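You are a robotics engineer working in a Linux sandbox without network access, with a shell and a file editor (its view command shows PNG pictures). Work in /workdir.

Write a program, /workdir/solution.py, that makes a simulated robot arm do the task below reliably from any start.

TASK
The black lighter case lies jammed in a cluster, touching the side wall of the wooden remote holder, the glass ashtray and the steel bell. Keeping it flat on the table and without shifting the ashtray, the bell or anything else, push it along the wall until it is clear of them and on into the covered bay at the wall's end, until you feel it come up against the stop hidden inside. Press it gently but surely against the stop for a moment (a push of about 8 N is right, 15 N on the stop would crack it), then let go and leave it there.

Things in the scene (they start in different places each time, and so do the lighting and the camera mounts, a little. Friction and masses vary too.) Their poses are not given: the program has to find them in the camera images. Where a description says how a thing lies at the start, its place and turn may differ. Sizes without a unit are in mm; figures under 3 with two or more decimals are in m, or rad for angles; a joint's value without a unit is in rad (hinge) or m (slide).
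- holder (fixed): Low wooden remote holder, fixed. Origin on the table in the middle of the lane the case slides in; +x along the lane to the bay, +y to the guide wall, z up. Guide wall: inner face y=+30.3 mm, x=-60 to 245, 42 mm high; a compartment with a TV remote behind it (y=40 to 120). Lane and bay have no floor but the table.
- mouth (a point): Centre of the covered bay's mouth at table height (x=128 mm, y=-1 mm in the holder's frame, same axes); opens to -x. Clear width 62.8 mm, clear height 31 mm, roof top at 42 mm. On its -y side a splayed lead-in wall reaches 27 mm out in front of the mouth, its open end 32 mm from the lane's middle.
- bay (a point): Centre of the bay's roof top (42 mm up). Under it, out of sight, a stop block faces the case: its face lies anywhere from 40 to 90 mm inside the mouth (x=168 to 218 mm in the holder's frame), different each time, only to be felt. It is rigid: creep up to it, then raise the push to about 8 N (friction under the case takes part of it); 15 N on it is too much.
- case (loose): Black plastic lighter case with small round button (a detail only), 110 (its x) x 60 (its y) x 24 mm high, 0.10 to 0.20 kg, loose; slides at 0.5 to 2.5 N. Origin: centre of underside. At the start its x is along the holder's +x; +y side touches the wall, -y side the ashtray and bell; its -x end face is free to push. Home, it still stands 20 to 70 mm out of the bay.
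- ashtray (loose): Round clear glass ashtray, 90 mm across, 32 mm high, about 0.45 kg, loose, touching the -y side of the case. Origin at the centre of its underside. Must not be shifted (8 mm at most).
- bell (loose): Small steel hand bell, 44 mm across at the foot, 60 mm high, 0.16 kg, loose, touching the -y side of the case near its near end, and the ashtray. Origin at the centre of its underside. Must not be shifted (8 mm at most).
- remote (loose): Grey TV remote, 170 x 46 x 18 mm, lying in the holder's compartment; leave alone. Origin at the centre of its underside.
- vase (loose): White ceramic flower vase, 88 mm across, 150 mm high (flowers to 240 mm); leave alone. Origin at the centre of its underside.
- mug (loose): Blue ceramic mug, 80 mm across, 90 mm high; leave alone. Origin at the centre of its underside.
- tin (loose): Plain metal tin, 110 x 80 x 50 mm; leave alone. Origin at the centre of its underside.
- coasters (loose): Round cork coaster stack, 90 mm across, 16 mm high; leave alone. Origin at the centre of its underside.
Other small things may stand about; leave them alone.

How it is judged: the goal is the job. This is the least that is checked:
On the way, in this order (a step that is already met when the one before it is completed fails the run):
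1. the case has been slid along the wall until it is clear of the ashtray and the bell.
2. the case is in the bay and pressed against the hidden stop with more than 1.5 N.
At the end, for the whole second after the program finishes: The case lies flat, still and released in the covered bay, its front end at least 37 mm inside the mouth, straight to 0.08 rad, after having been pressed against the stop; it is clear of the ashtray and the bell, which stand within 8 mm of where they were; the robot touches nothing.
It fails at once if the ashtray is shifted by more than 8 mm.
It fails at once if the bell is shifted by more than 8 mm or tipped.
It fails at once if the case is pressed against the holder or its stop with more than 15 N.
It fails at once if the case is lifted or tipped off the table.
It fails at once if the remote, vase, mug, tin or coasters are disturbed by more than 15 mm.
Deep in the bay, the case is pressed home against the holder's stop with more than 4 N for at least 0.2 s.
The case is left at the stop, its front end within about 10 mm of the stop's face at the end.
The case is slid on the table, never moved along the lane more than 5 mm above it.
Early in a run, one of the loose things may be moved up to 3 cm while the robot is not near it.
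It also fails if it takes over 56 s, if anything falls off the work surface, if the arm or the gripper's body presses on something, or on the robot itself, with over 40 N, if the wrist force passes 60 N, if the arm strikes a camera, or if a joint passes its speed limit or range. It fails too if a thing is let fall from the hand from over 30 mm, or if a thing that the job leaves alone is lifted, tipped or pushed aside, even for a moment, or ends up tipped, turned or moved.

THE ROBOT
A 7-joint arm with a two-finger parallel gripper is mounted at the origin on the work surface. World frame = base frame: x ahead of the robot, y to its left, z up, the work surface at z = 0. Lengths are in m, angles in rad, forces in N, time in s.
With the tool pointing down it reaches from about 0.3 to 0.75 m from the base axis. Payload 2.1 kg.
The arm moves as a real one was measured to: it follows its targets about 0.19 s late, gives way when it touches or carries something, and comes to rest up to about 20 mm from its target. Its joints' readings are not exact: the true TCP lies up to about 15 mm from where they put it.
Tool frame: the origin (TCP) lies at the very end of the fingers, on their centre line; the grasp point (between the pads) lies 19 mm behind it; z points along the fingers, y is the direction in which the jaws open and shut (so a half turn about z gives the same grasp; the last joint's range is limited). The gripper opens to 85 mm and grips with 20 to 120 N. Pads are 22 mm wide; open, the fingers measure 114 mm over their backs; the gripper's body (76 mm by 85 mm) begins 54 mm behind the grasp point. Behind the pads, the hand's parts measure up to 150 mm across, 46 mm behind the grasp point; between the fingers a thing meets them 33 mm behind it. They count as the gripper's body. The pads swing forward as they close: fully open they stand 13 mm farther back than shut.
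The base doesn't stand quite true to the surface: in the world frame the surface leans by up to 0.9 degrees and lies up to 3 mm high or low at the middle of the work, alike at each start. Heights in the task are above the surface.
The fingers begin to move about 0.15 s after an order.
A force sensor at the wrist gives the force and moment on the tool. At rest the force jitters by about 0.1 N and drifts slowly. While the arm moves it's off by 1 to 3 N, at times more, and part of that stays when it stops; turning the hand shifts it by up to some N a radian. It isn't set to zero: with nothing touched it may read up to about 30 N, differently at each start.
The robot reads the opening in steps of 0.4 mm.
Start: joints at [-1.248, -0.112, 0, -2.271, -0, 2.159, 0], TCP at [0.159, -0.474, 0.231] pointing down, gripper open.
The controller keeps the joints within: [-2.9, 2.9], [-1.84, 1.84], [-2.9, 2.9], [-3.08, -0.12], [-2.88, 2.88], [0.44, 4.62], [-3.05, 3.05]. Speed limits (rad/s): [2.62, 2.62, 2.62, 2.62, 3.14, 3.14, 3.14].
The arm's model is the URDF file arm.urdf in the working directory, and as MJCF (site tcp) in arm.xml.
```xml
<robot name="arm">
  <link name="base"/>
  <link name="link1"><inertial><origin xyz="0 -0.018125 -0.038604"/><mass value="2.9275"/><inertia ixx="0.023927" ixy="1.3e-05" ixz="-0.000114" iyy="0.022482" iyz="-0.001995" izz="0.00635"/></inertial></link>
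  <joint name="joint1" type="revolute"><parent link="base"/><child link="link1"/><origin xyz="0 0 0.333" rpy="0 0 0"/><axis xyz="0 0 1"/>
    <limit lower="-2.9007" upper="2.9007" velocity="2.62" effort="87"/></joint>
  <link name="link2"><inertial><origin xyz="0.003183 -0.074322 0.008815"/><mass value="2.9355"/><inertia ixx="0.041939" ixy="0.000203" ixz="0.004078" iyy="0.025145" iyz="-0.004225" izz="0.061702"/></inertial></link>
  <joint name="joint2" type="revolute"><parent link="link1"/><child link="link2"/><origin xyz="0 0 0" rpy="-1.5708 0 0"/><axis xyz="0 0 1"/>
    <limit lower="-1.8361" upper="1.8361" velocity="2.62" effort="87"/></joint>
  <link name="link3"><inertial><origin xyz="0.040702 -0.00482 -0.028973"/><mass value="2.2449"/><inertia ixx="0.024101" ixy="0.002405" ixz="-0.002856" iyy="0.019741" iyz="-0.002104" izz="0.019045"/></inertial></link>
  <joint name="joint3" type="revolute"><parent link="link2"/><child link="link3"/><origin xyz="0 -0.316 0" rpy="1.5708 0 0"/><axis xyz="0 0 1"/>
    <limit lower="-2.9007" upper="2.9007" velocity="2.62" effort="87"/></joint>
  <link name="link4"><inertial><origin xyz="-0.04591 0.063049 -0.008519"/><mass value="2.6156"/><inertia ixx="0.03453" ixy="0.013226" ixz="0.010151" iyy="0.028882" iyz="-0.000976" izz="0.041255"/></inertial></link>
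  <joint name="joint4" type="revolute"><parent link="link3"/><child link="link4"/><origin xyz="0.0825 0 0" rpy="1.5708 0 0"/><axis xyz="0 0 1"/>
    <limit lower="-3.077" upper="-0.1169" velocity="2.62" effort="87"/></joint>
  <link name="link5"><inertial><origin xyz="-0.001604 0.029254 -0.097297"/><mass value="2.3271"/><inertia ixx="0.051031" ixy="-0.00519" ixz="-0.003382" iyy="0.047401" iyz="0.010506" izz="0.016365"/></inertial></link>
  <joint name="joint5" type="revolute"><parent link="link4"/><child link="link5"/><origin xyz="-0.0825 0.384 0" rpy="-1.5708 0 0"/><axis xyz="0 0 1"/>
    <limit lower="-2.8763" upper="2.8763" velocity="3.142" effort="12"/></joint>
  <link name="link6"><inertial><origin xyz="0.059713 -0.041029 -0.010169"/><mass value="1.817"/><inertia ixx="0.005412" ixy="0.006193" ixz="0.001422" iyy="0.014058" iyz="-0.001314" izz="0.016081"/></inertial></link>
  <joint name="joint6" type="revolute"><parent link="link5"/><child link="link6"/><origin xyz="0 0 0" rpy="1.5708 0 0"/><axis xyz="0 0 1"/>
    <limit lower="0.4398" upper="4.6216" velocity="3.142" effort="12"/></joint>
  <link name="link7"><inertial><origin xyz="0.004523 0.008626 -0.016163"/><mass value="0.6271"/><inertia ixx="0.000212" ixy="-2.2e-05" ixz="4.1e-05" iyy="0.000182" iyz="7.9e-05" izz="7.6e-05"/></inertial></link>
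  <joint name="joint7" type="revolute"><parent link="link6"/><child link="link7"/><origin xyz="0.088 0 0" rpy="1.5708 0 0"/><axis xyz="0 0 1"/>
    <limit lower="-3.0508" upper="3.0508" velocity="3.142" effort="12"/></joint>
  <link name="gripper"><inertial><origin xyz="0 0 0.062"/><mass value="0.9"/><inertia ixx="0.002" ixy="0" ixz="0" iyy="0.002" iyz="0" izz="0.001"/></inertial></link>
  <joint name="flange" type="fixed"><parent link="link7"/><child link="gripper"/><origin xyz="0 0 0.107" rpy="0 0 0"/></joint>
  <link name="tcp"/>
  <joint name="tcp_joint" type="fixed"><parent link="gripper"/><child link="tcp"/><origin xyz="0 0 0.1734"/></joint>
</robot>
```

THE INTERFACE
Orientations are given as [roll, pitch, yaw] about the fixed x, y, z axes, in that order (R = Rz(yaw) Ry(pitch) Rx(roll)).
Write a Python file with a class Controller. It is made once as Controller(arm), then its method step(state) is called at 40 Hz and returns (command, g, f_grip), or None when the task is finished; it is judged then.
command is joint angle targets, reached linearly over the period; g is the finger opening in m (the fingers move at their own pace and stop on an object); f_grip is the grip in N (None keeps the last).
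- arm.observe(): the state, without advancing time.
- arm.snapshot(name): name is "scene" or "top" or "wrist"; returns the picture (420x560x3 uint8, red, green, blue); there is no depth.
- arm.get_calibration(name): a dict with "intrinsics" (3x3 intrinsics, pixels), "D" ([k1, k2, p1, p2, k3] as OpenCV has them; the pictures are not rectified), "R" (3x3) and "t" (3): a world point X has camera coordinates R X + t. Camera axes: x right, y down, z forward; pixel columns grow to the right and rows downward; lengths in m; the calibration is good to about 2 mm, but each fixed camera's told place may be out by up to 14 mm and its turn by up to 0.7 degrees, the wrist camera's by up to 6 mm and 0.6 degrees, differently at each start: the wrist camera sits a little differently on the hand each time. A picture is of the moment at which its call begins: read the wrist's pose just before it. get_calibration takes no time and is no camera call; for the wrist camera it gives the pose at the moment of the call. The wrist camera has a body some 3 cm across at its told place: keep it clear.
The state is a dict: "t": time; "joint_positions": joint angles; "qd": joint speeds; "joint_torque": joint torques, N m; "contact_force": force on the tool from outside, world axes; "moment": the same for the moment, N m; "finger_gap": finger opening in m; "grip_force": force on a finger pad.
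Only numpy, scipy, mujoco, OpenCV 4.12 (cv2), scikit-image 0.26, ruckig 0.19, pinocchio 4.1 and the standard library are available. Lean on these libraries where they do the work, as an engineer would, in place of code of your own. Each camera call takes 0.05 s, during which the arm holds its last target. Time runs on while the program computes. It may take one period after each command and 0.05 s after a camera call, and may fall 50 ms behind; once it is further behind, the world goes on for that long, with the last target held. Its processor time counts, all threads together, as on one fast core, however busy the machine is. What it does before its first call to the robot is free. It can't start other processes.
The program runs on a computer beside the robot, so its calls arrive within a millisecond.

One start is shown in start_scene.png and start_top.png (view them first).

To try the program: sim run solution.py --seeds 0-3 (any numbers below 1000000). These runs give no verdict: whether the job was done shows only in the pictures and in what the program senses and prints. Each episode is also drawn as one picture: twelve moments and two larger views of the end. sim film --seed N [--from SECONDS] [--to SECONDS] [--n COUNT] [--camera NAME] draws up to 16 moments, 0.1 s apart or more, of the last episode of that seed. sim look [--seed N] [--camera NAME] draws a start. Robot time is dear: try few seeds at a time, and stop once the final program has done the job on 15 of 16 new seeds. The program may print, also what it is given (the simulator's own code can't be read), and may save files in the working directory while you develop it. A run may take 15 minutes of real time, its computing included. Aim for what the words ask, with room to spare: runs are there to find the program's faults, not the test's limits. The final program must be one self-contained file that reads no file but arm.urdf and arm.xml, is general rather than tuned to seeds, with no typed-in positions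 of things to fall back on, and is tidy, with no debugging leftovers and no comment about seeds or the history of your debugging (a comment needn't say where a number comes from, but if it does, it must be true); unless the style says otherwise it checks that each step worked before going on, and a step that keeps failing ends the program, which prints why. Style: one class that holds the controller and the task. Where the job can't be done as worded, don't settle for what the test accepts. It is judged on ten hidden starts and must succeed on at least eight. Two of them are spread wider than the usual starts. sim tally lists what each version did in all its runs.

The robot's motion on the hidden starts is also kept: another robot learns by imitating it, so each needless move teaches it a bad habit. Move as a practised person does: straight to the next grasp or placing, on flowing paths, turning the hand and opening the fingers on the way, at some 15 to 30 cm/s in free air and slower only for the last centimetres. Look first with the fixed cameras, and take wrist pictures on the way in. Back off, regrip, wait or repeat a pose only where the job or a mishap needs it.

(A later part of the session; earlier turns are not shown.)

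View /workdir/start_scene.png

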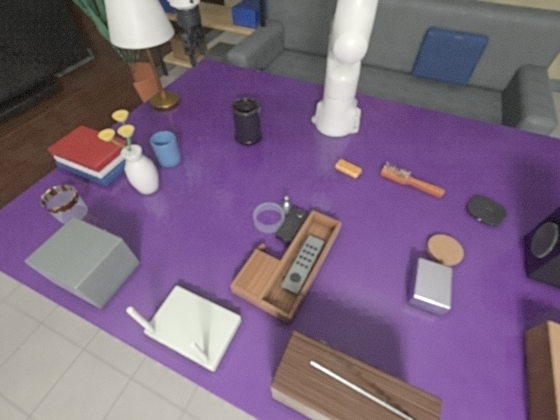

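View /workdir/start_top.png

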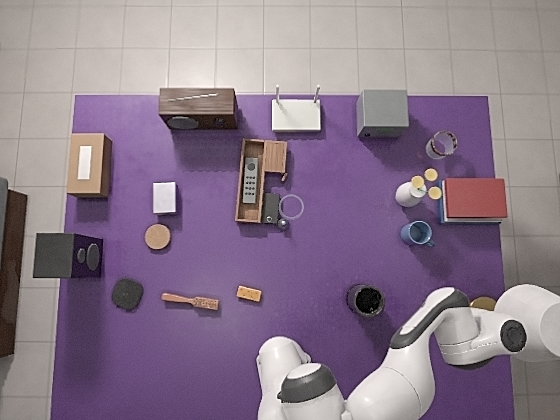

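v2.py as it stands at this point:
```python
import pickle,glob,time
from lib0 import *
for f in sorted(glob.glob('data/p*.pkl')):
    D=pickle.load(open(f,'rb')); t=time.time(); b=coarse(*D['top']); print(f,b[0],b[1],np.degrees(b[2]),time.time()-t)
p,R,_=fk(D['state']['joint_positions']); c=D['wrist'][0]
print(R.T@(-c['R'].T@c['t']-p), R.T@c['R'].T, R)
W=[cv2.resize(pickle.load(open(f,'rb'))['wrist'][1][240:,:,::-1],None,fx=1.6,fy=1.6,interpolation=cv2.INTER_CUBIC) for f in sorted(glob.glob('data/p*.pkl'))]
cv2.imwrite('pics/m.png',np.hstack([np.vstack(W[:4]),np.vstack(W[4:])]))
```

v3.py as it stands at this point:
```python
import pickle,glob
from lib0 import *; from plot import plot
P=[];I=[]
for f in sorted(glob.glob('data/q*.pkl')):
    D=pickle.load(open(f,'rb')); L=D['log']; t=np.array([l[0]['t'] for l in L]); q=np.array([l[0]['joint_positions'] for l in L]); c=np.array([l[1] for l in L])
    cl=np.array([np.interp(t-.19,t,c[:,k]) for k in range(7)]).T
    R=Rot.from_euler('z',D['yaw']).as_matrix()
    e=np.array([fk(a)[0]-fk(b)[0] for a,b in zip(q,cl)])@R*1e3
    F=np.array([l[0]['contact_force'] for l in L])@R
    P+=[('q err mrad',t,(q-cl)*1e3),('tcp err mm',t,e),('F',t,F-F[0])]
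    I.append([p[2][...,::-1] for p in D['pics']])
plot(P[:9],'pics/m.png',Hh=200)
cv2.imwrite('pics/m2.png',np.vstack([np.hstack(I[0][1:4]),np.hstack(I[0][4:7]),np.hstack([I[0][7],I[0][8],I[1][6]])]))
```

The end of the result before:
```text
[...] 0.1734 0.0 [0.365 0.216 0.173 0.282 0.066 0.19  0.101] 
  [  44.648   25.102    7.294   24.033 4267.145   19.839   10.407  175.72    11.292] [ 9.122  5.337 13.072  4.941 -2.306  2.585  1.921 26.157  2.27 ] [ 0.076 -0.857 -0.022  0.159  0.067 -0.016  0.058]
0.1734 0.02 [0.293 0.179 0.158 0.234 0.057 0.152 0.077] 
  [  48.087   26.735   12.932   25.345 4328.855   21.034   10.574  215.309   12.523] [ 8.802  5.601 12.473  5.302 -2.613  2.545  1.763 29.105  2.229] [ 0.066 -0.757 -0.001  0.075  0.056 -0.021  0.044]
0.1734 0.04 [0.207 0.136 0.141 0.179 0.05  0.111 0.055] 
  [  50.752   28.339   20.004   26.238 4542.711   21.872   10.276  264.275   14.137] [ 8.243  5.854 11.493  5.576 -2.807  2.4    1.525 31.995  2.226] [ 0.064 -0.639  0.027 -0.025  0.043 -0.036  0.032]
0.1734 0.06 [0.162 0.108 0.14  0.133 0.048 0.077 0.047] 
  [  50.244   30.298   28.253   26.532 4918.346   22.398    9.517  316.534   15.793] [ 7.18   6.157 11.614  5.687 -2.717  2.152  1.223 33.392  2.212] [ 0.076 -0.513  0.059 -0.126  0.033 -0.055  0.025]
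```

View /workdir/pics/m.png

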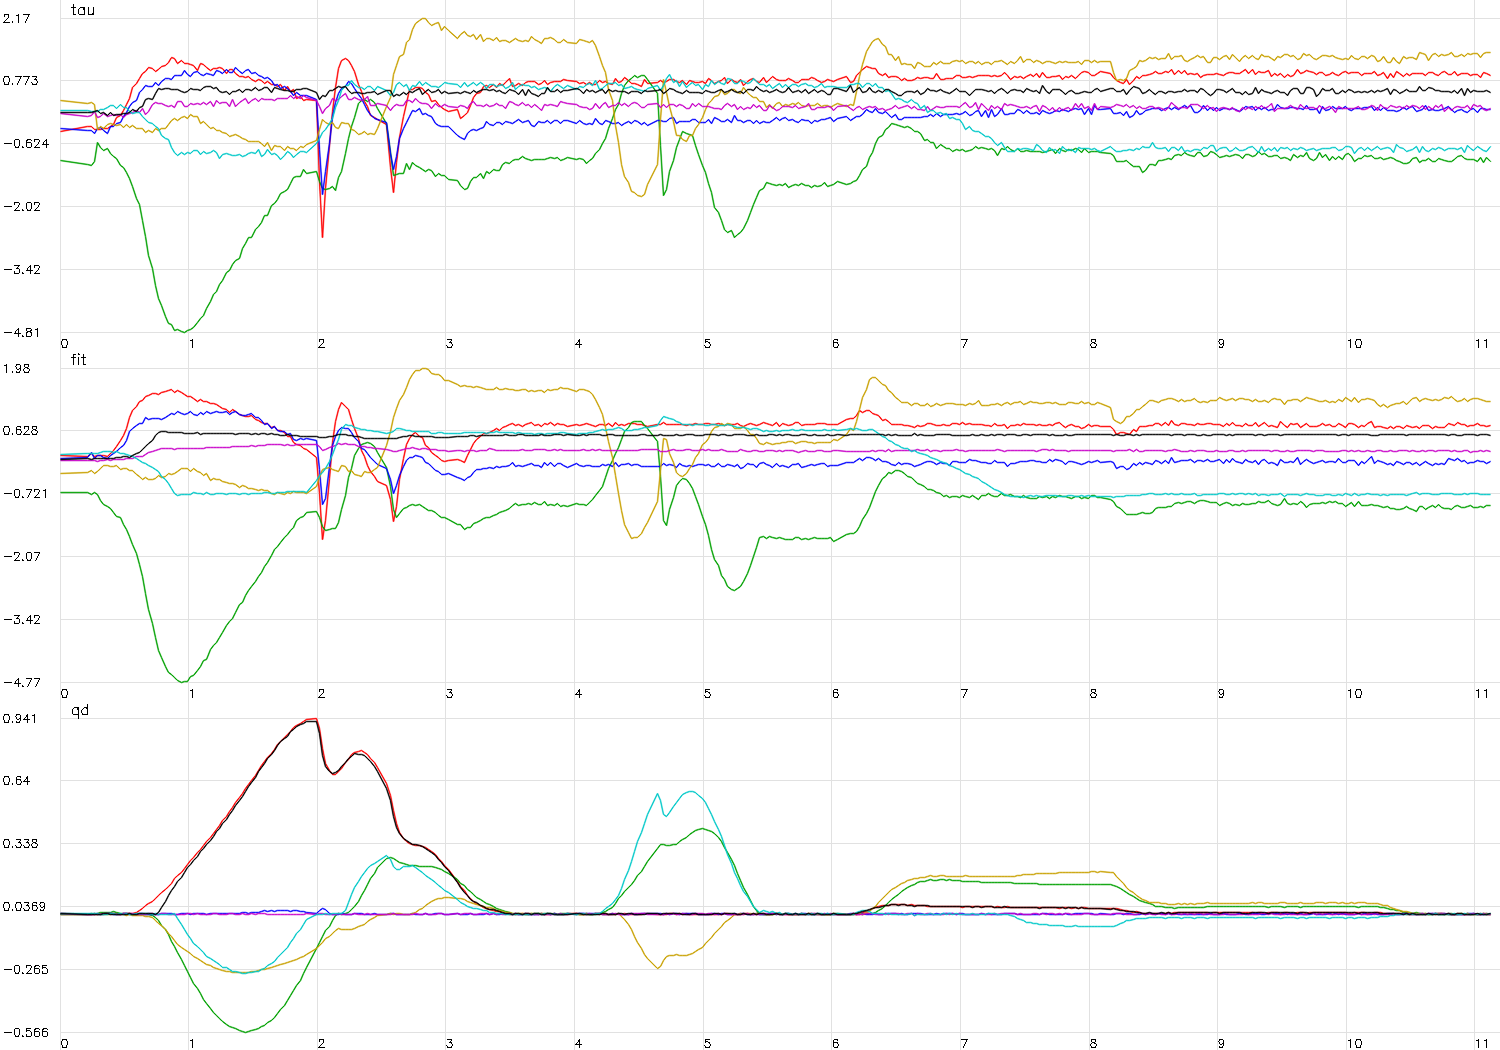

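```bash
cd /workdir; cat > solution.py <<'E'
"""Push the lighter case along the holder's wall into the bay and press it against the hidden stop.

The top camera finds the holder; wrist pictures taken on the way refine that and find the case.
The shut fingers push with their jaws' axis along the lane, so that their narrow side passes between
the wall and the bell. Lengths are in m; "x", "y" and "z" are the holder's axes unless said otherwise.
"""
from collections import deque

import cv2
import mujoco
import numpy as np
from scipy.interpolate import BSpline
from scipy.spatial.transform import Rotation

PERIOD = 0.025

# The holder and the case.
HOLDER_X = (-0.060, 0.245)
HOLDER_Y = (-0.0424, 0.120)
HOLDER_TOP = 0.042
WALL_Y = 0.0303
MOUTH_X, MOUTH_TOP = 0.128, 0.031
STOP_X = (0.168, 0.218)
CASE_LENGTH, CASE_HEIGHT = 0.110, 0.024
CASE_START_REAR = -CASE_LENGTH / 2

# The hand, in the tool frame.
FINGER_BACK = 0.0145        # from the centre line to the back of a shut finger
PAD_HALF_WIDTH = 0.011
PAD_THICKNESS = 0.007
OPEN_PAD_TIP = -0.013
GRIP = 60.0

# The push.
TRAVEL_HEIGHT = 0.29        # above the flowers
PUSH_HEIGHT = 0.010
LEAVE_HEIGHT = 0.075
RUN_UP = 0.008              # gap to the case at which the descent has turned into the push
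PUSH_Y = -0.003
WALL_DRIFT = 0.025          # sideways travel towards the wall per unit of travel along it
PUSH_YAW = np.radians(-88)  # two degrees off square: the finger's edge away from the wall leads
DEPTH_MARGIN = 0.007
TRAVEL_SPEED, PUSH_SPEED, TOUCH_SPEED, CREEP_SPEED = 0.30, 0.07, 0.04, 0.016
ACCELERATION = 0.5
PRESS_FORCE, PRESS_TIME = 8.0, 0.6
STOP_FORCE, JAM_FORCE, BUMP_FORCE = 2.5, 6.5, 8.0
ATTEMPTS = 3

# Approximate model of the arm: a joint spring plus a Cartesian one at the flange, lag and friction.
JOINT_STIFFNESS = np.diag([45.0, 30.0, 50.0, 25.0, 35.0, 23.0, 10.0])
FLANGE_STIFFNESS = np.diag([380.0] * 3 + [15.0] * 3)
JOINT_FRICTION = np.array([0.55, 0.5, 0.0, 0.5, 0.0, 0.55, 0.45])
DELAY, LAG = 0.06, 0.13
GAIN_P, GAIN_I, GAIN_FORCE = 0.6, 3.0, 2.5
MOVING_JOINTS = [0, 1, 3, 4, 5, 6]


class Controller:
    def __init__(self, arm):
        self.arm = arm
        self.model = mujoco.MjModel.from_xml_path("arm.xml")
        self.data = mujoco.MjData(self.model)
        self.templates = self.holder_templates()
        self.task = self.run()
        self.state = None
        self.forces = deque(maxlen=40)
        self.force_zero = np.zeros(3)

    def step(self, state):
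        self.state = state
        self.forces.append(np.array(state["contact_force"]))
        return next(self.task, None)

    # ------------------------------------------------------------------ the task

    def run(self):
        try:
            self.calibrate_wrist_camera()
            self.find_holder()
            self.start_servo()
            yield from self.approach()
            rear = yield from self.push_home()
            yield from self.withdraw()
            self.check_result(rear)
        except RuntimeError as error:
            print(f"Stopped: {error}")
            if hasattr(self, "point") and self.point[2] < LEAVE_HEIGHT - 0.01:
                yield from self.withdraw()

    def approach(self):
        """One arc over the clutter and down behind the case, ending in the direction of the push."""
        end = np.array([CASE_START_REAR - FINGER_BACK - RUN_UP, PUSH_Y, PUSH_HEIGHT])
        start, start_yaw = self.point.copy(), self.yaw
        above = np.array([end[0] - 0.03, end[1], TRAVEL_HEIGHT])
        across = np.array([*(above - start)[:2], 0.0])
        high = np.array([*start[:2], TRAVEL_HEIGHT])
        path = self.spline([start, high + 0.12 * across, high + 0.7 * across, above,
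                            end + [-0.022, 0, 0.12], end + [-0.02, 0, 0.03], end + [-0.016, 0, 0], end])
        turn = (PUSH_YAW - start_yaw + np.pi) % (2 * np.pi) - np.pi
        look_heights = [0.24, 0.15, 0.085]
        done, length, sightings = 0.0, path[0][-1], 0
        while done < length:
            done += self.advance(min(TRAVEL_SPEED, TOUCH_SPEED + 1.8 * max(length - done - 0.02, 0)))
            self.point = self.along(path, done)
            self.yaw = start_yaw + turn * self.ease(done / (0.7 * length))
            yield self.command()
            height = self.fingertip()[2]
            if look_heights and done > length / 2 and height < look_heights[0]:
                look_heights.pop(0)
                sightings += self.sight_case()
                self.zero_force()
                if not look_heights and not sightings:
                    yield from self.sight_case_at_rest()
            if not look_heights and np.linalg.norm(self.force()) > BUMP_FORCE:
                raise RuntimeError("the fingers bumped into something on the way down")
        self.zero_force()

    def sight_case_at_rest(self):
        for _ in range(ATTEMPTS):
            yield from self.hold(0.4)
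            if self.sight_case():
                return
        raise RuntimeError("the wrist camera cannot make out the holder and the case")

    def push_home(self):
        """Slide the case to the stop and press it there; returns where its rear face then is."""
        for _ in range(ATTEMPTS):
            friction = yield from self.slide()
            if self.case_front() < STOP_X[0] - DEPTH_MARGIN:
                print("The case caught short of the stop; easing off and steering it to the wall.")
                yield from self.glide([self.point + [-0.012, -0.003, 0]], TOUCH_SPEED)
            elif (yield from self.press(friction)):
                return self.case_front() - CASE_LENGTH
        raise RuntimeError("the case could not be pressed home")

    def slide(self):
        """Push on until something resists, creeping where the stop may be; returns the sliding force."""
        looks = [x for x in (-0.015, 0.03) if x > self.point[0] + self.frame[6]]
        contact = self.fingertip()[0] + 2 * RUN_UP
        sliding = deque([self.push_force()], maxlen=50)
        while self.case_front() < STOP_X[1] + 2 * DEPTH_MARGIN:
            planned = self.point[0] + self.frame[6]
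            to_creep = STOP_X[0] - DEPTH_MARGIN - (planned + FINGER_BACK + CASE_LENGTH)
            speed = TOUCH_SPEED if planned < contact else PUSH_SPEED
            travel = self.advance(min(speed, CREEP_SPEED + 2.0 * max(to_creep, 0)))
            self.point += [travel, WALL_DRIFT * travel, 0]
            yield self.command()
            friction = np.median(sliding)
            limit = friction + STOP_FORCE if to_creep < 0 else JAM_FORCE
            if self.push_force() > limit:
                self.speed = 0.0
                return friction
            if np.linalg.norm(self.force()[1:]) > BUMP_FORCE or planned - self.fingertip()[0] > 0.04:
                raise RuntimeError("the fingers are held up beside the case")
            sliding.append(self.push_force())
            if looks and self.fingertip()[0] > looks[0]:
                looks.pop(0)
                self.sight_holder()
        raise RuntimeError("no stop was felt in the bay")

    def press(self, friction):
        """Raise the push and hold it for a moment; False if the case gives way or the force won't come."""
        target = np.clip(PRESS_FORCE, friction + 6.0, friction + 7.5)
        start, deadline, held = self.fingertip()[0], self.state["t"] + 4.0, 0.0
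        while held < PRESS_TIME:
            if self.fingertip()[0] > start + 0.006 or self.state["t"] > deadline:
                self.press_command = 0.0
                return False
            shortfall = target - self.push_force()
            self.press_command += GAIN_FORCE * shortfall * self.tick()
            held = held + PERIOD if abs(shortfall) < 1.2 else 0.0
            yield self.command(pressing=True)
        return True

    def withdraw(self):
        """Back off level, so as not to drag the case's end up, and curve up out of the lane."""
        rise = LEAVE_HEIGHT - self.point[2]
        back = self.fingertip()[0] - self.frame[6] - self.point[0] - 0.018
        steps = [[0.6 * back, 0, 0], [back, 0, 0], [back - 0.004, 0, 0.3 * rise], [back - 0.004, 0, rise]]
        yield from self.glide(self.point + steps, 0.15)
        yield from self.hold(0.2)

    def check_result(self, pressed_rear):
        view = self.sight_holder()
        rear = self.measure_case_rear(*view) if view else None
        if rear is None:
            raise RuntimeError("the case was pressed home, but the last picture does not confirm it")
        depth = rear + CASE_LENGTH - MOUTH_X
        if abs(rear - pressed_rear) > DEPTH_MARGIN or depth < 0.037:
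            raise RuntimeError(f"the case is seen {depth * 1000:.0f} mm inside the mouth, not at the stop")
        print(f"Done: the case was pressed home and lies {depth * 1000:.0f} mm inside the mouth.")

    # ------------------------------------------------------------------ motion

    def start_servo(self):
        q = np.array(self.state["joint_positions"])
        self.planned, self.expected = q.copy(), q.copy()
        self.history = deque([(self.state["t"], q.copy())], maxlen=8)
        self.trim, self.friction = np.zeros(7), np.zeros(7)
        self.speed = self.press_command = 0.0
        self.clock, self.dt = None, PERIOD
        # The plan lives in a frame that glides after the estimate: holder pose, and the case's offset.
        self.case_offset = 0.0
        self.frame = np.append(self.holder, self.case_offset)
        self.frame_lead = self.frame.copy()
        tool = np.linalg.inv(self.matrix(self.holder)) @ self.kinematics(q)[0]
        self.point, self.yaw = tool[:3, 3].copy(), np.arctan2(tool[1, 0], tool[0, 0])

    def tick(self):
        """Time since the last command, which is longer than a period after a picture."""
        now = self.state["t"]
        self.dt = PERIOD if self.clock is None else np.clip(now - self.clock, PERIOD, 4 * PERIOD)
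        self.clock = now
        return self.dt

    def advance(self, speed):
        """Distance covered in this step while the speed changes towards the given one."""
        change = ACCELERATION * self.tick()
        self.speed += np.clip(speed - self.speed, -2 * change, change)
        return self.speed * self.dt

    def hold(self, seconds):
        self.speed = 0.0
        while seconds > 0:
            seconds -= self.tick()
            yield self.command()

    def glide(self, points, speed):
        """From rest to rest along a curve shaped by the points, letting any press fade."""
        path = self.spline([self.point, *points])
        length, elapsed = path[0][-1], 0.0
        duration = max(1.5 * length / speed, 0.4)
        while elapsed < duration:
            elapsed += self.tick()
            self.press_command *= np.exp(-self.dt / 0.1)
            self.point = self.along(path, length * self.ease(elapsed / duration))
            yield self.command()
        self.speed = 0.0

    def command(self, pressing=False):
        """Joint targets for the planned point, with friction and the press fed forward.

        The feedback compares the joints with the plan as the arm's lag would render it.
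        """
        now, dt, q = self.state["t"], self.dt, np.array(self.state["joint_positions"])
        blend = 1 - np.exp(-dt / 0.12)
        self.frame_lead += blend * (np.append(self.holder, self.case_offset) - self.frame_lead)
        self.frame += blend * (self.frame_lead - self.frame)
        frame = self.matrix(self.frame[:6])
        local = np.eye(4)
        local[:3, :3] = Rotation.from_euler("xyz", [np.pi, 0, self.yaw]).as_matrix()
        local[:3, 3] = self.point + [self.frame[6], 0, 0]
        previous, self.planned = self.planned, self.inverse_kinematics(frame @ local, self.planned)
        self.history.append((now + PERIOD, self.planned))
        times, plans = zip(*self.history)
        delayed = np.array([np.interp(now - DELAY, times, joint) for joint in np.transpose(plans)])
        self.expected += (1 - np.exp(-dt / LAG)) * (delayed - self.expected)

        tool, jacobian = self.kinematics(q)
        lane = np.append(frame[:3, 0], np.zeros(3))
        error = drift = self.expected - q
        if pressing:
            drift = error - np.linalg.pinv(jacobian) @ lane * (lane @ jacobian @ error)
        else:
            direction = np.tanh((self.planned - previous) / dt / 0.008)
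            self.friction += (1 - np.exp(-dt / 0.06)) * (JOINT_FRICTION * direction - self.friction)
        self.trim = np.clip(self.trim + GAIN_I * drift * dt, -0.08, 0.08)

        flange = jacobian.copy()
        flange[:3] += np.cross(jacobian[3:].T, self.data.body("gripper").xpos - tool[:3, 3]).T
        stiffness = JOINT_STIFFNESS + flange.T @ FLANGE_STIFFNESS @ flange
        torque = self.friction + jacobian.T @ lane * self.press_command
        target = self.planned + GAIN_P * error + self.trim + np.linalg.solve(stiffness, torque)
        return np.clip(target, *(self.model.jnt_range + [0.02, -0.02]).T), 0.0, GRIP

    def kinematics(self, q):
        self.data.qpos[:] = q
        mujoco.mj_kinematics(self.model, self.data)
        mujoco.mj_comPos(self.model, self.data)
        site, tool, jacobian = self.data.site("tcp"), np.eye(4), np.zeros((6, 7))
        tool[:3, :3], tool[:3, 3] = site.xmat.reshape(3, 3), site.xpos
        mujoco.mj_jacSite(self.model, self.data, jacobian[:3], jacobian[3:], site.id)
        return tool, jacobian

    def inverse_kinematics(self, goal, seed):
        q = seed.copy()
        for _ in range(3):
            tool, jacobian = self.kinematics(q)
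            turn = Rotation.from_matrix(goal[:3, :3] @ tool[:3, :3].T).as_rotvec()
            q[MOVING_JOINTS] += np.linalg.solve(jacobian[:, MOVING_JOINTS], np.append((goal - tool)[:3, 3], turn))
        low, high = self.model.jnt_range.T
        if np.any(q < low + 0.03) or np.any(q > high - 0.03) or np.abs(q - seed).max() > 0.3:
            raise RuntimeError("the lane is out of the arm's reach")
        return q

    # ------------------------------------------------------------------ feeling

    def tool(self):
        return self.kinematics(self.state["joint_positions"])[0]

    def fingertip(self):
        return (np.linalg.inv(self.matrix(self.holder)) @ self.tool())[:3, 3]

    def case_front(self):
        """Where the case's front is while the fingers push it."""
        return self.fingertip()[0] + FINGER_BACK + CASE_LENGTH

    def zero_force(self):
        self.force_zero = np.median(list(self.forces)[-12:], axis=0)

    def force(self):
        return (np.mean(list(self.forces)[-3:], axis=0) - self.force_zero) @ self.matrix(self.holder)[:3, :3]

    def push_force(self):
        return -self.force()[0]

    # ------------------------------------------------------------------ seeing

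    def picture(self, name):
        """The picture, the lens, and the transform from the world to the camera."""
        calibration = self.arm.get_calibration(name)
        view = np.eye(4)
        view[:3, :3], view[:3, 3] = calibration["R"], calibration["t"]
        lens = np.array(calibration["intrinsics"], float), np.array(calibration["D"], float)
        return self.arm.snapshot(name).astype(np.float32), lens, view

    @staticmethod
    def holder_templates(cell=0.006):
        """The holder from above at each turn: positive on its wood, negative on a band around it."""
        centre = np.array([np.mean(HOLDER_X), np.mean(HOLDER_Y)])
        grid = np.dstack(np.meshgrid(*[np.arange(-34, 35) * cell] * 2))
        templates = []
        for yaw in np.radians(np.arange(-180, 180, 4)):
            turn = Rotation.from_euler("z", yaw).as_matrix()[:2, :2]
            x, y = np.moveaxis(grid @ turn + centre, -1, 0)
            outside = np.max([HOLDER_X[0] - x, x - HOLDER_X[1], HOLDER_Y[0] - y, y - HOLDER_Y[1],
                              np.minimum(MOUTH_X - x, WALL_Y - y)], axis=0)
            remote = (x > -0.03) & (x < 0.21) & (y > 0.045) & (y < 0.11)
            wood, band = (outside < 0) & ~remote, (outside > 0.003) & (outside < 0.025)
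            weights = (wood / wood.sum() - band / band.sum()).astype(np.float32)
            templates.append((yaw, weights, grid[-1, -1] - turn @ centre))
        return cell, templates

    def find_holder(self):
        cell, templates = self.templates
        x, y = np.meshgrid(np.arange(0.05, 1.0, cell), np.arange(-0.6, 0.6, cell))
        plane = np.dstack([x, y, np.full_like(x, HOLDER_TOP)])
        for _ in range(ATTEMPTS):
            image, lens, view = self.picture("top")
            wood = np.clip(10 * self.sample(self.woodiness(image), self.project(lens, view, plane)), 0, 1)
            matches = []
            for yaw, weights, origin in templates:
                _, score, _, (column, row) = cv2.minMaxLoc(cv2.matchTemplate(wood, weights, cv2.TM_CCORR))
                matches.append((score, *(plane[row, column, :2] + origin), yaw))
            score, origin_x, origin_y, yaw = max(matches)
            if score > 0.55:
                self.holder = np.array([origin_x, origin_y, 0, 0, 0, yaw])
                self.covariance = np.diag(np.square([0.02, 0.02, 0.012, 0.02, 0.02, 0.05]))
                self.sighted_from = None
                return
        raise RuntimeError("the holder is not to be seen in the top picture")

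    def calibrate_wrist_camera(self):
        """Find where the camera really sits on the hand from the outline of the open pads."""
        tool, gap = self.tool(), self.state["finger_gap"] / 2
        image, lens, view = self.picture("wrist")
        self.mount = view @ tool
        w, tip, edges = PAD_HALF_WIDTH, OPEN_PAD_TIP, []
        for side in (-1, 1):
            inner, outer = side * gap, side * (gap + PAD_THICKNESS)
            edges += [([-w, inner, tip], [-w, outer, tip], [0, 0, 1], 8),
                      ([-w, inner, tip], [w, inner, tip], [0, -side, 0], 12),
                      ([w, inner, tip], [w, inner, tip - 0.025], [0, -side, 0], 12)]
        darkness = -(image[..., 0] + image[..., 2] - image[..., 1]) / 300
        prior = np.diag(np.square([0.005] * 3 + [0.001] * 3))
        fit = self.fit_outline(darkness, lens, self.mount, np.zeros(6), prior, edges, reach=24)
        if fit and np.linalg.norm(fit[0][:3]) < 0.012:
            self.mount = self.mount @ self.matrix(fit[0])
        else:
            print("The pads are not clear in the wrist picture; using the camera's told place.")

    def sight_holder(self):
        """Refine the holder's pose from a wrist picture; returns picture, lens and holder-to-camera."""
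        tool = self.tool()
        image, lens, _ = self.picture("wrist")
        view = self.mount @ np.linalg.inv(tool)
        eye = np.linalg.inv(view @ self.matrix(self.holder))[:3, 3]
        (x0, x1), (y0, y1), edges = HOLDER_X, HOLDER_Y, []
        for a, b, outward, foot, count in [((x0, WALL_Y), (MOUTH_X - 0.01, WALL_Y), (0, -1, 0), 0, 36),
                                           ((x0, WALL_Y), (x0, y1), (-1, 0, 0), 0, 20),
                                           ((x0, y1), (x1, y1), (0, 1, 0), 0, 36),
                                           ((x1, y0), (x1, y1), (1, 0, 0), 0, 20),
                                           ((MOUTH_X, y0), (x1, y0), (0, -1, 0), 0, 24),
                                           ((MOUTH_X, -0.018), (MOUTH_X, 0.025), (-1, 0, 0), MOUTH_TOP, 12)]:
            # A face turned to the camera shows its lower edge against the table, any other its upper one.
            z = foot if (eye - [*a, 0]) @ outward > 0 else HOLDER_TOP
            edges.append(([*a, z], [*b, z], outward, count))
        # The joints' reading errors change as the arm moves, so the old estimate ages with distance.
        first = self.sighted_from is None
        moved = 0 if first else np.linalg.norm(tool[:3, 3] - self.sighted_from) + 0.02
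        prior = self.covariance + np.diag(np.square([0.02 * moved] * 3 + [0.03 * moved] * 3))
        hand = self.project(lens, self.mount, [-PAD_HALF_WIDTH, 0, 0])
        fit = self.fit_outline(self.woodiness(image), lens, view, self.holder, prior, edges,
                               reach=48 if first else 12, hand=hand)
        if not fit:
            return None
        self.holder, self.covariance = fit
        self.sighted_from = tool[:3, 3]
        return image, lens, view @ self.matrix(self.holder)

    def sight_case(self):
        view = self.sight_holder()
        rear = self.measure_case_rear(*view) if view else None
        if rear is None or abs(rear - CASE_START_REAR) > 0.05:
            return False
        self.case_offset = rear - CASE_START_REAR
        return True

    def measure_case_rear(self, image, lens, view):
        """Where along the lane the purple table gives way to the colourless case."""
        x, y = np.meshgrid(np.arange(-0.13, MOUTH_X - 0.004, 0.0005), np.linspace(-0.008, 0.012, 9))
        pixels = self.project(lens, view, np.dstack([x, y, np.full_like(x, CASE_HEIGHT)]))
        purple = np.median(self.sample(image[..., 2] - image[..., 1], pixels), axis=0)
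        fall = np.convolve(np.clip(purple, 0, 40), np.repeat([-1 / 16, 1 / 16], 16), "valid")
        fall[np.isnan(fall)] = 0
        if fall.max() < 15:
            return None
        rear = x[0, fall.argmax() + 16]
        eye = np.linalg.inv(view)[:3, 3]
        if eye[0] < rear:  # the edge seen is the foot of the rear face
            rear = eye[0] + (rear - eye[0]) * eye[2] / (eye[2] - CASE_HEIGHT)
        return rear

    def fit_outline(self, signal, lens, view, pose, prior, edges, reach, hand=None):
        """Fit a pose so that the edges lie where the signal falls outwards; returns pose and covariance.

        An edge is (from, to, outward direction, number of points). Points behind the hand are left out.
        """
        points = np.vstack([np.linspace(a, b, n + 4)[2:-2] for a, b, _, n in edges])
        tangents = np.vstack([[np.subtract(b, a)] * n for a, b, _, n in edges])
        outward = np.vstack([[direction] * n for _, _, direction, n in edges])
        signal = cv2.GaussianBlur(signal, (0, 0), 0.8)
        information, estimate = np.linalg.inv(prior), pose.copy()
        for stage, width in enumerate([reach, 8, 3, 2]):
            seen = view @ self.matrix(estimate)
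            pixels = self.project(lens, seen, points)
            normals = (self.project(lens, seen, points + 0.01 * tangents) - pixels) @ [[0, 1], [-1, 0]]
            side = np.sum(normals * (self.project(lens, seen, points + 1e-3 * outward) - pixels), axis=1)
            normals *= (np.sign(side) / np.linalg.norm(normals, axis=1))[:, None]
            usable = np.all((pixels > 5) & (pixels < np.array(signal.shape[::-1]) - 6), axis=1)
            if hand is not None:
                usable &= pixels[:, 1] < hand[1] - 8 + 0.45 * np.abs(pixels[:, 0] - hand[0])
            if usable.sum() < 20:
                return None
            pixels, normals = pixels[usable], normals[usable]
            shift, found = self.find_edges(signal, pixels, normals, width, together=stage == 0)
            slopes = np.column_stack([
                np.sum(normals * (self.project(lens, view @ self.matrix(estimate + d), points[usable]) - pixels), 1)
                for d in 1e-5 * np.eye(6)]) / 1e-5
            weights = found.astype(float)
            for _ in range(4):
                normal = information + slopes.T @ (weights[:, None] * slopes)
                change = np.linalg.solve(normal, slopes.T @ (weights * shift) + information @ (pose - estimate))
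                misfit = shift - slopes @ change
                weights = 0.3 * found / (1 + (misfit / (0.3 * width)) ** 2)
            estimate = estimate + change
        if np.mean(found & (np.abs(misfit) < 1.2)) < 0.6:
            return None
        return estimate, np.linalg.inv(normal)

    def find_edges(self, signal, pixels, normals, width, together):
        """How far along its normal each pixel's edge lies, and whether there is one.

        With `together`, all edges are taken to share the one shift of the picture that suits them best.
        """
        span = int(1.5 * width) + 1 if together else width + 1
        offsets = np.arange(-span - 1, span + 2)
        profiles = self.sample(signal, pixels[:, None] + offsets[:, None] * normals[:, None])
        fall = np.nan_to_num(profiles[:, :-2] - profiles[:, 2:])
        rows = np.arange(len(pixels))
        if together:
            votes = cv2.blur(np.clip(fall, 0, 0.1), (width // 8 * 2 + 1, 1))
            shifts = np.mgrid[-width:width + 1:2, -width:width + 1:2].reshape(2, -1).T @ normals.T
            best = votes[rows, np.rint(shifts).astype(int) + span].sum(axis=1).argmax()
            return shifts[best], np.ones(len(pixels), bool)
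        peak = fall[:, 1:-1].argmax(axis=1) + 1
        before, at, after = (fall[rows, peak + k] for k in (-1, 0, 1))
        fraction = np.clip(0.5 * (after - before) / np.maximum(2 * at - before - after, 1e-6), -0.5, 0.5)
        return peak - span + fraction, at > 0.025

    # ------------------------------------------------------------------ helpers

    @staticmethod
    def woodiness(image):
        red, green, blue = cv2.split(image)
        return (red - blue) / (red + green + blue + 30)

    @staticmethod
    def project(lens, view, points):
        intrinsics, (k1, k2, p1, p2, k3) = lens
        x, y, z = np.moveaxis(np.asarray(points) @ view[:3, :3].T + view[:3, 3], -1, 0)
        x, y = x / z, y / z
        r2 = x * x + y * y
        radial = 1 + r2 * (k1 + r2 * (k2 + r2 * k3))
        bent = np.stack([x * radial + 2 * p1 * x * y + p2 * (r2 + 2 * x * x),
                         y * radial + 2 * p2 * x * y + p1 * (r2 + 2 * y * y)], axis=-1)
        return bent @ intrinsics[:2, :2].T + intrinsics[:2, 2]

    @staticmethod
    def sample(signal, pixels):
        return cv2.remap(signal, pixels.astype(np.float32), None, cv2.INTER_LINEAR, borderMode=cv2.BORDER_REPLICATE)

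    @staticmethod
    def matrix(pose):
        transform = np.eye(4)
        transform[:3, :3], transform[:3, 3] = Rotation.from_rotvec(pose[3:]).as_matrix(), pose[:3]
        return transform

    @staticmethod
    def spline(controls):
        """A B-spline over the control points, as distances along it and the points there."""
        degree = min(3, len(controls) - 1)
        knots = np.pad(np.linspace(0, 1, len(controls) - degree + 1), degree, mode="edge")
        points = BSpline(knots, np.array(controls), degree)(np.linspace(0, 1, 400))
        return np.append(0, np.cumsum(np.linalg.norm(np.diff(points, axis=0), axis=1))), points

    @staticmethod
    def along(path, distance):
        return np.array([np.interp(distance, path[0], axis) for axis in path[1].T])

    @staticmethod
    def ease(fraction):
        fraction = min(fraction, 1.0)
        return fraction * fraction * (3 - 2 * fraction)
E
cat > off.py <<'E'
import pickle,glob,time,numpy as np,cv2
import solution as S
np.set_printoptions(precision=1,suppress=True,linewidth=170)
class A:
    def get_calibration(s,n): return s.c
    def snapshot(s,n): return s.im
a=A(); C=S.Controller(a); out=[]
fo=C.fit_outline; fe=C.find_edges; last={}
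def fe2(sig,px,n,w,together):
    r=fe(sig,px,n,w,together); last.update(px=px,n=n,s=r[0],f=r[1]); return r
C.find_edges=fe2
def draw(im,z=1):
    b=cv2.resize(im[...,::-1],None,fx=z,fy=z,interpolation=cv2.INTER_CUBIC)
    for p,n,s,f in zip(last['px'],last['n'],last['s'],last['f']):
        P=lambda x:tuple(((x+.5)*z).astype(int).tolist()); cv2.line(b,P(p),P(p+n*s*(8 if z==1 else 1)),(0,255,0) if f else (0,0,255)); cv2.circle(b,P(p),1,(0,255,255))
    return b
for f in sorted(glob.glob('data/p*.pkl')):
    D=pickle.load(open(f,'rb')); C.state=D['state']; a.c,a.im=D['wrist']; t=time.process_time(); C.calibrate_wrist_camera()
    V=np.eye(4);V[:3,:3]=a.c['R'];V[:3,3]=a.c['t']
    print(f,(np.linalg.inv(V@C.tool())@C.mount)[:3,3]*1e3,np.std(last['s']).round(2),np.mean(last['f']&(abs(last['s'])<1.2)),time.process_time()-t); out.append(draw(a.im,3)[780:1100,300:1200])
cv2.imwrite('pics/m.png',np.hstack([np.vstack(out[:4]),np.vstack(out[4:])])); out=[]
for f in sorted(glob.glob('data/q*.pkl')):
    D=pickle.load(open(f,'rb')); C.state,a.c,a.im=D['pics'][0]; C.calibrate_wrist_camera(); a.c,a.im=D['top']; t=time.process_time(); C.find_holder(); print(C.holder*1e3,time.process_time()-t)
    for st,a.c,a.im in D['pics'][3:]:
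        C.state=st; t=time.process_time(); v=C.sight_holder(); r=C.measure_case_rear(*v) if v else np.nan
        print(' ',C.holder*1e3,'tip',C.fingertip()*1e3,'rear %.1f rms %.2f ok %.2f t %.3f'%(r*1e3,np.std(last['s']),np.mean(last['f']&(abs(last['s'])<1.2)),time.process_time()-t)); out.append(draw(a.im))
cv2.imwrite('pics/m2.png',np.vstack([np.hstack([out[i+k] for k in(1,3,5)]) for i in(0,6,12)]))
E
python off.py
```

View /workdir/pics/m.png

View /workdir/pics/m2.png

```text
data/p0_43308.pkl [ 3.4  2.9 -2. ] 0.95 0.703125 0.08316637300000007
data/p1_1762.pkl [ 5.7 -2.  -0.2] 0.99 0.8125 0.03597411699999986
data/p2_12356.pkl [ 0.8 -1.3 -3.3] 1.08 0.640625 0.028691252000000222
data/p3_12789.pkl [ 4.1 -2.9 -3. ] 0.98 0.703125 0.024288392999999964
The pads are not clear in the wrist picture; using the camera's told place.
data/p4_24064.pkl [-0.  0.  0.] 1.07 0.59375 0.027541666999999936
data/p5_19730.pkl [-2.4 -2.7  2.5] 1.07 0.828125 0.027354105999999767
The pads are not clear in the wrist picture; using the camera's told place.
data/p6_8447.pkl [0. 0. 0.] 1.05 0.53125 0.028386577000000024
The pads are not clear in the wrist picture; using the camera's told place.
data/p7_12083.pkl [-0.  0.  0.] 1.02 0.640625 0.03250511600000028
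[ 471.8 -148.8    0.     0.     0.  -349.1] 0.045040847000000106
  [ 468.3 -153.1   11.    10.     1.9 -320.2] tip [-88.7  -6.3 233.7] rear -47.3 rms 0.47 ok 0.90 t 0.020
  [ 468.7 -152.4   11.1   14.3    0.8 -321. ] tip [-85.7   4.7 227.2] rear -47.7 rms 0.54 ok 0.90 t 0.017
  [ 469.  -151.3   10.4   19.2   -0.5 -321.2] tip [-83.4   4.3 204.6] rear -47.1 rms 0.51 ok 0.88 t 0.017
  [ 470.6 -148.2    3.6   16.    -4.9 -319.7] tip [-84.9  -1.3  92.7] rear -46.7 rms 0.30 ok 1.00 t 0.016
  [ 471.9 -152.2    4.3    4.6  -13.1 -320.8] tip [21.2  1.8 92.8] rear -47.5 rms 0.79 ok 0.86 t 0.018
  [ 471.4 -153.4    3.3    2.2  -17.2 -321.7] tip [64.9  2.2 91.3] rear -47.5 rms 1.32 ok 0.73 t 0.017
[ 532.4   24.2    0.     0.     0.  -279.3] 0.06752777499999985
  [ 531.8   17.4   12.7    9.4   -5.  -277.1] tip [-88.4 -20.8 228.7] rear -49.8 rms 0.55 ok 0.90 t 0.021
  [ 531.8   17.9   13.1   12.3   -6.5 -277.4] tip [-81.2  -4.4 222.7] rear -49.9 rms 0.44 ok 0.92 t 0.017
  [ 531.6   18.6   12.3   13.6   -8.4 -277.2] tip [-75.4  -3.  203.4] rear -49.7 rms 0.38 ok 0.89 t 0.016
  [ 530.2   21.8    5.4   10.8  -12.7 -276. ] tip [-74.3  -7.4  90.9] rear -50.0 rms 0.30 ok 1.00 t 0.016
  [ 532.7   18.3    4.7   -2.9  -23.  -277.4] tip [28.6  1.4 91.7] rear -50.5 rms 0.92 ok 0.83 t 0.016
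  [ 532.7   18.3    4.7   -2.9  -23.  -277.4] tip [72.   2.5 89.1] rear nan rms 1.29 ok 0.56 t 0.016
[486.3  51.9   0.    0.    0.  349.1] 0.04982310099999987
  [501.1  29.    8.3   9.    9.1 327.4] tip [-110.4   11.8  231.3] rear -56.1 rms 0.36 ok 0.94 t 0.018
  [500.7  29.4   8.9  12.8  10.9 326.6] tip [-97.3  21.8 225.6] rear -56.0 rms 0.54 ok 0.93 t 0.017
  [500.4  30.1   8.7  16.5   9.9 326.6] tip [-91.3  19.9 206.1] rear -56.2 rms 0.54 ok 0.90 t 0.017
  [501.   33.9   2.6  16.6   4.1 327.1] tip [-92.9  15.   93.2] rear -55.9 rms 0.49 ok 0.94 t 0.016
  [503.2  31.7   4.    8.2  -8.5 327.3] tip [14.8 19.7 93.2] rear -57.0 rms 0.50 ok 0.87 t 0.021
  [503.7  30.    2.7  -4.3  -8.5 327.8] tip [57.8 21.  92.8] rear -56.5 rms 0.96 ok 0.78 t 0.022
```

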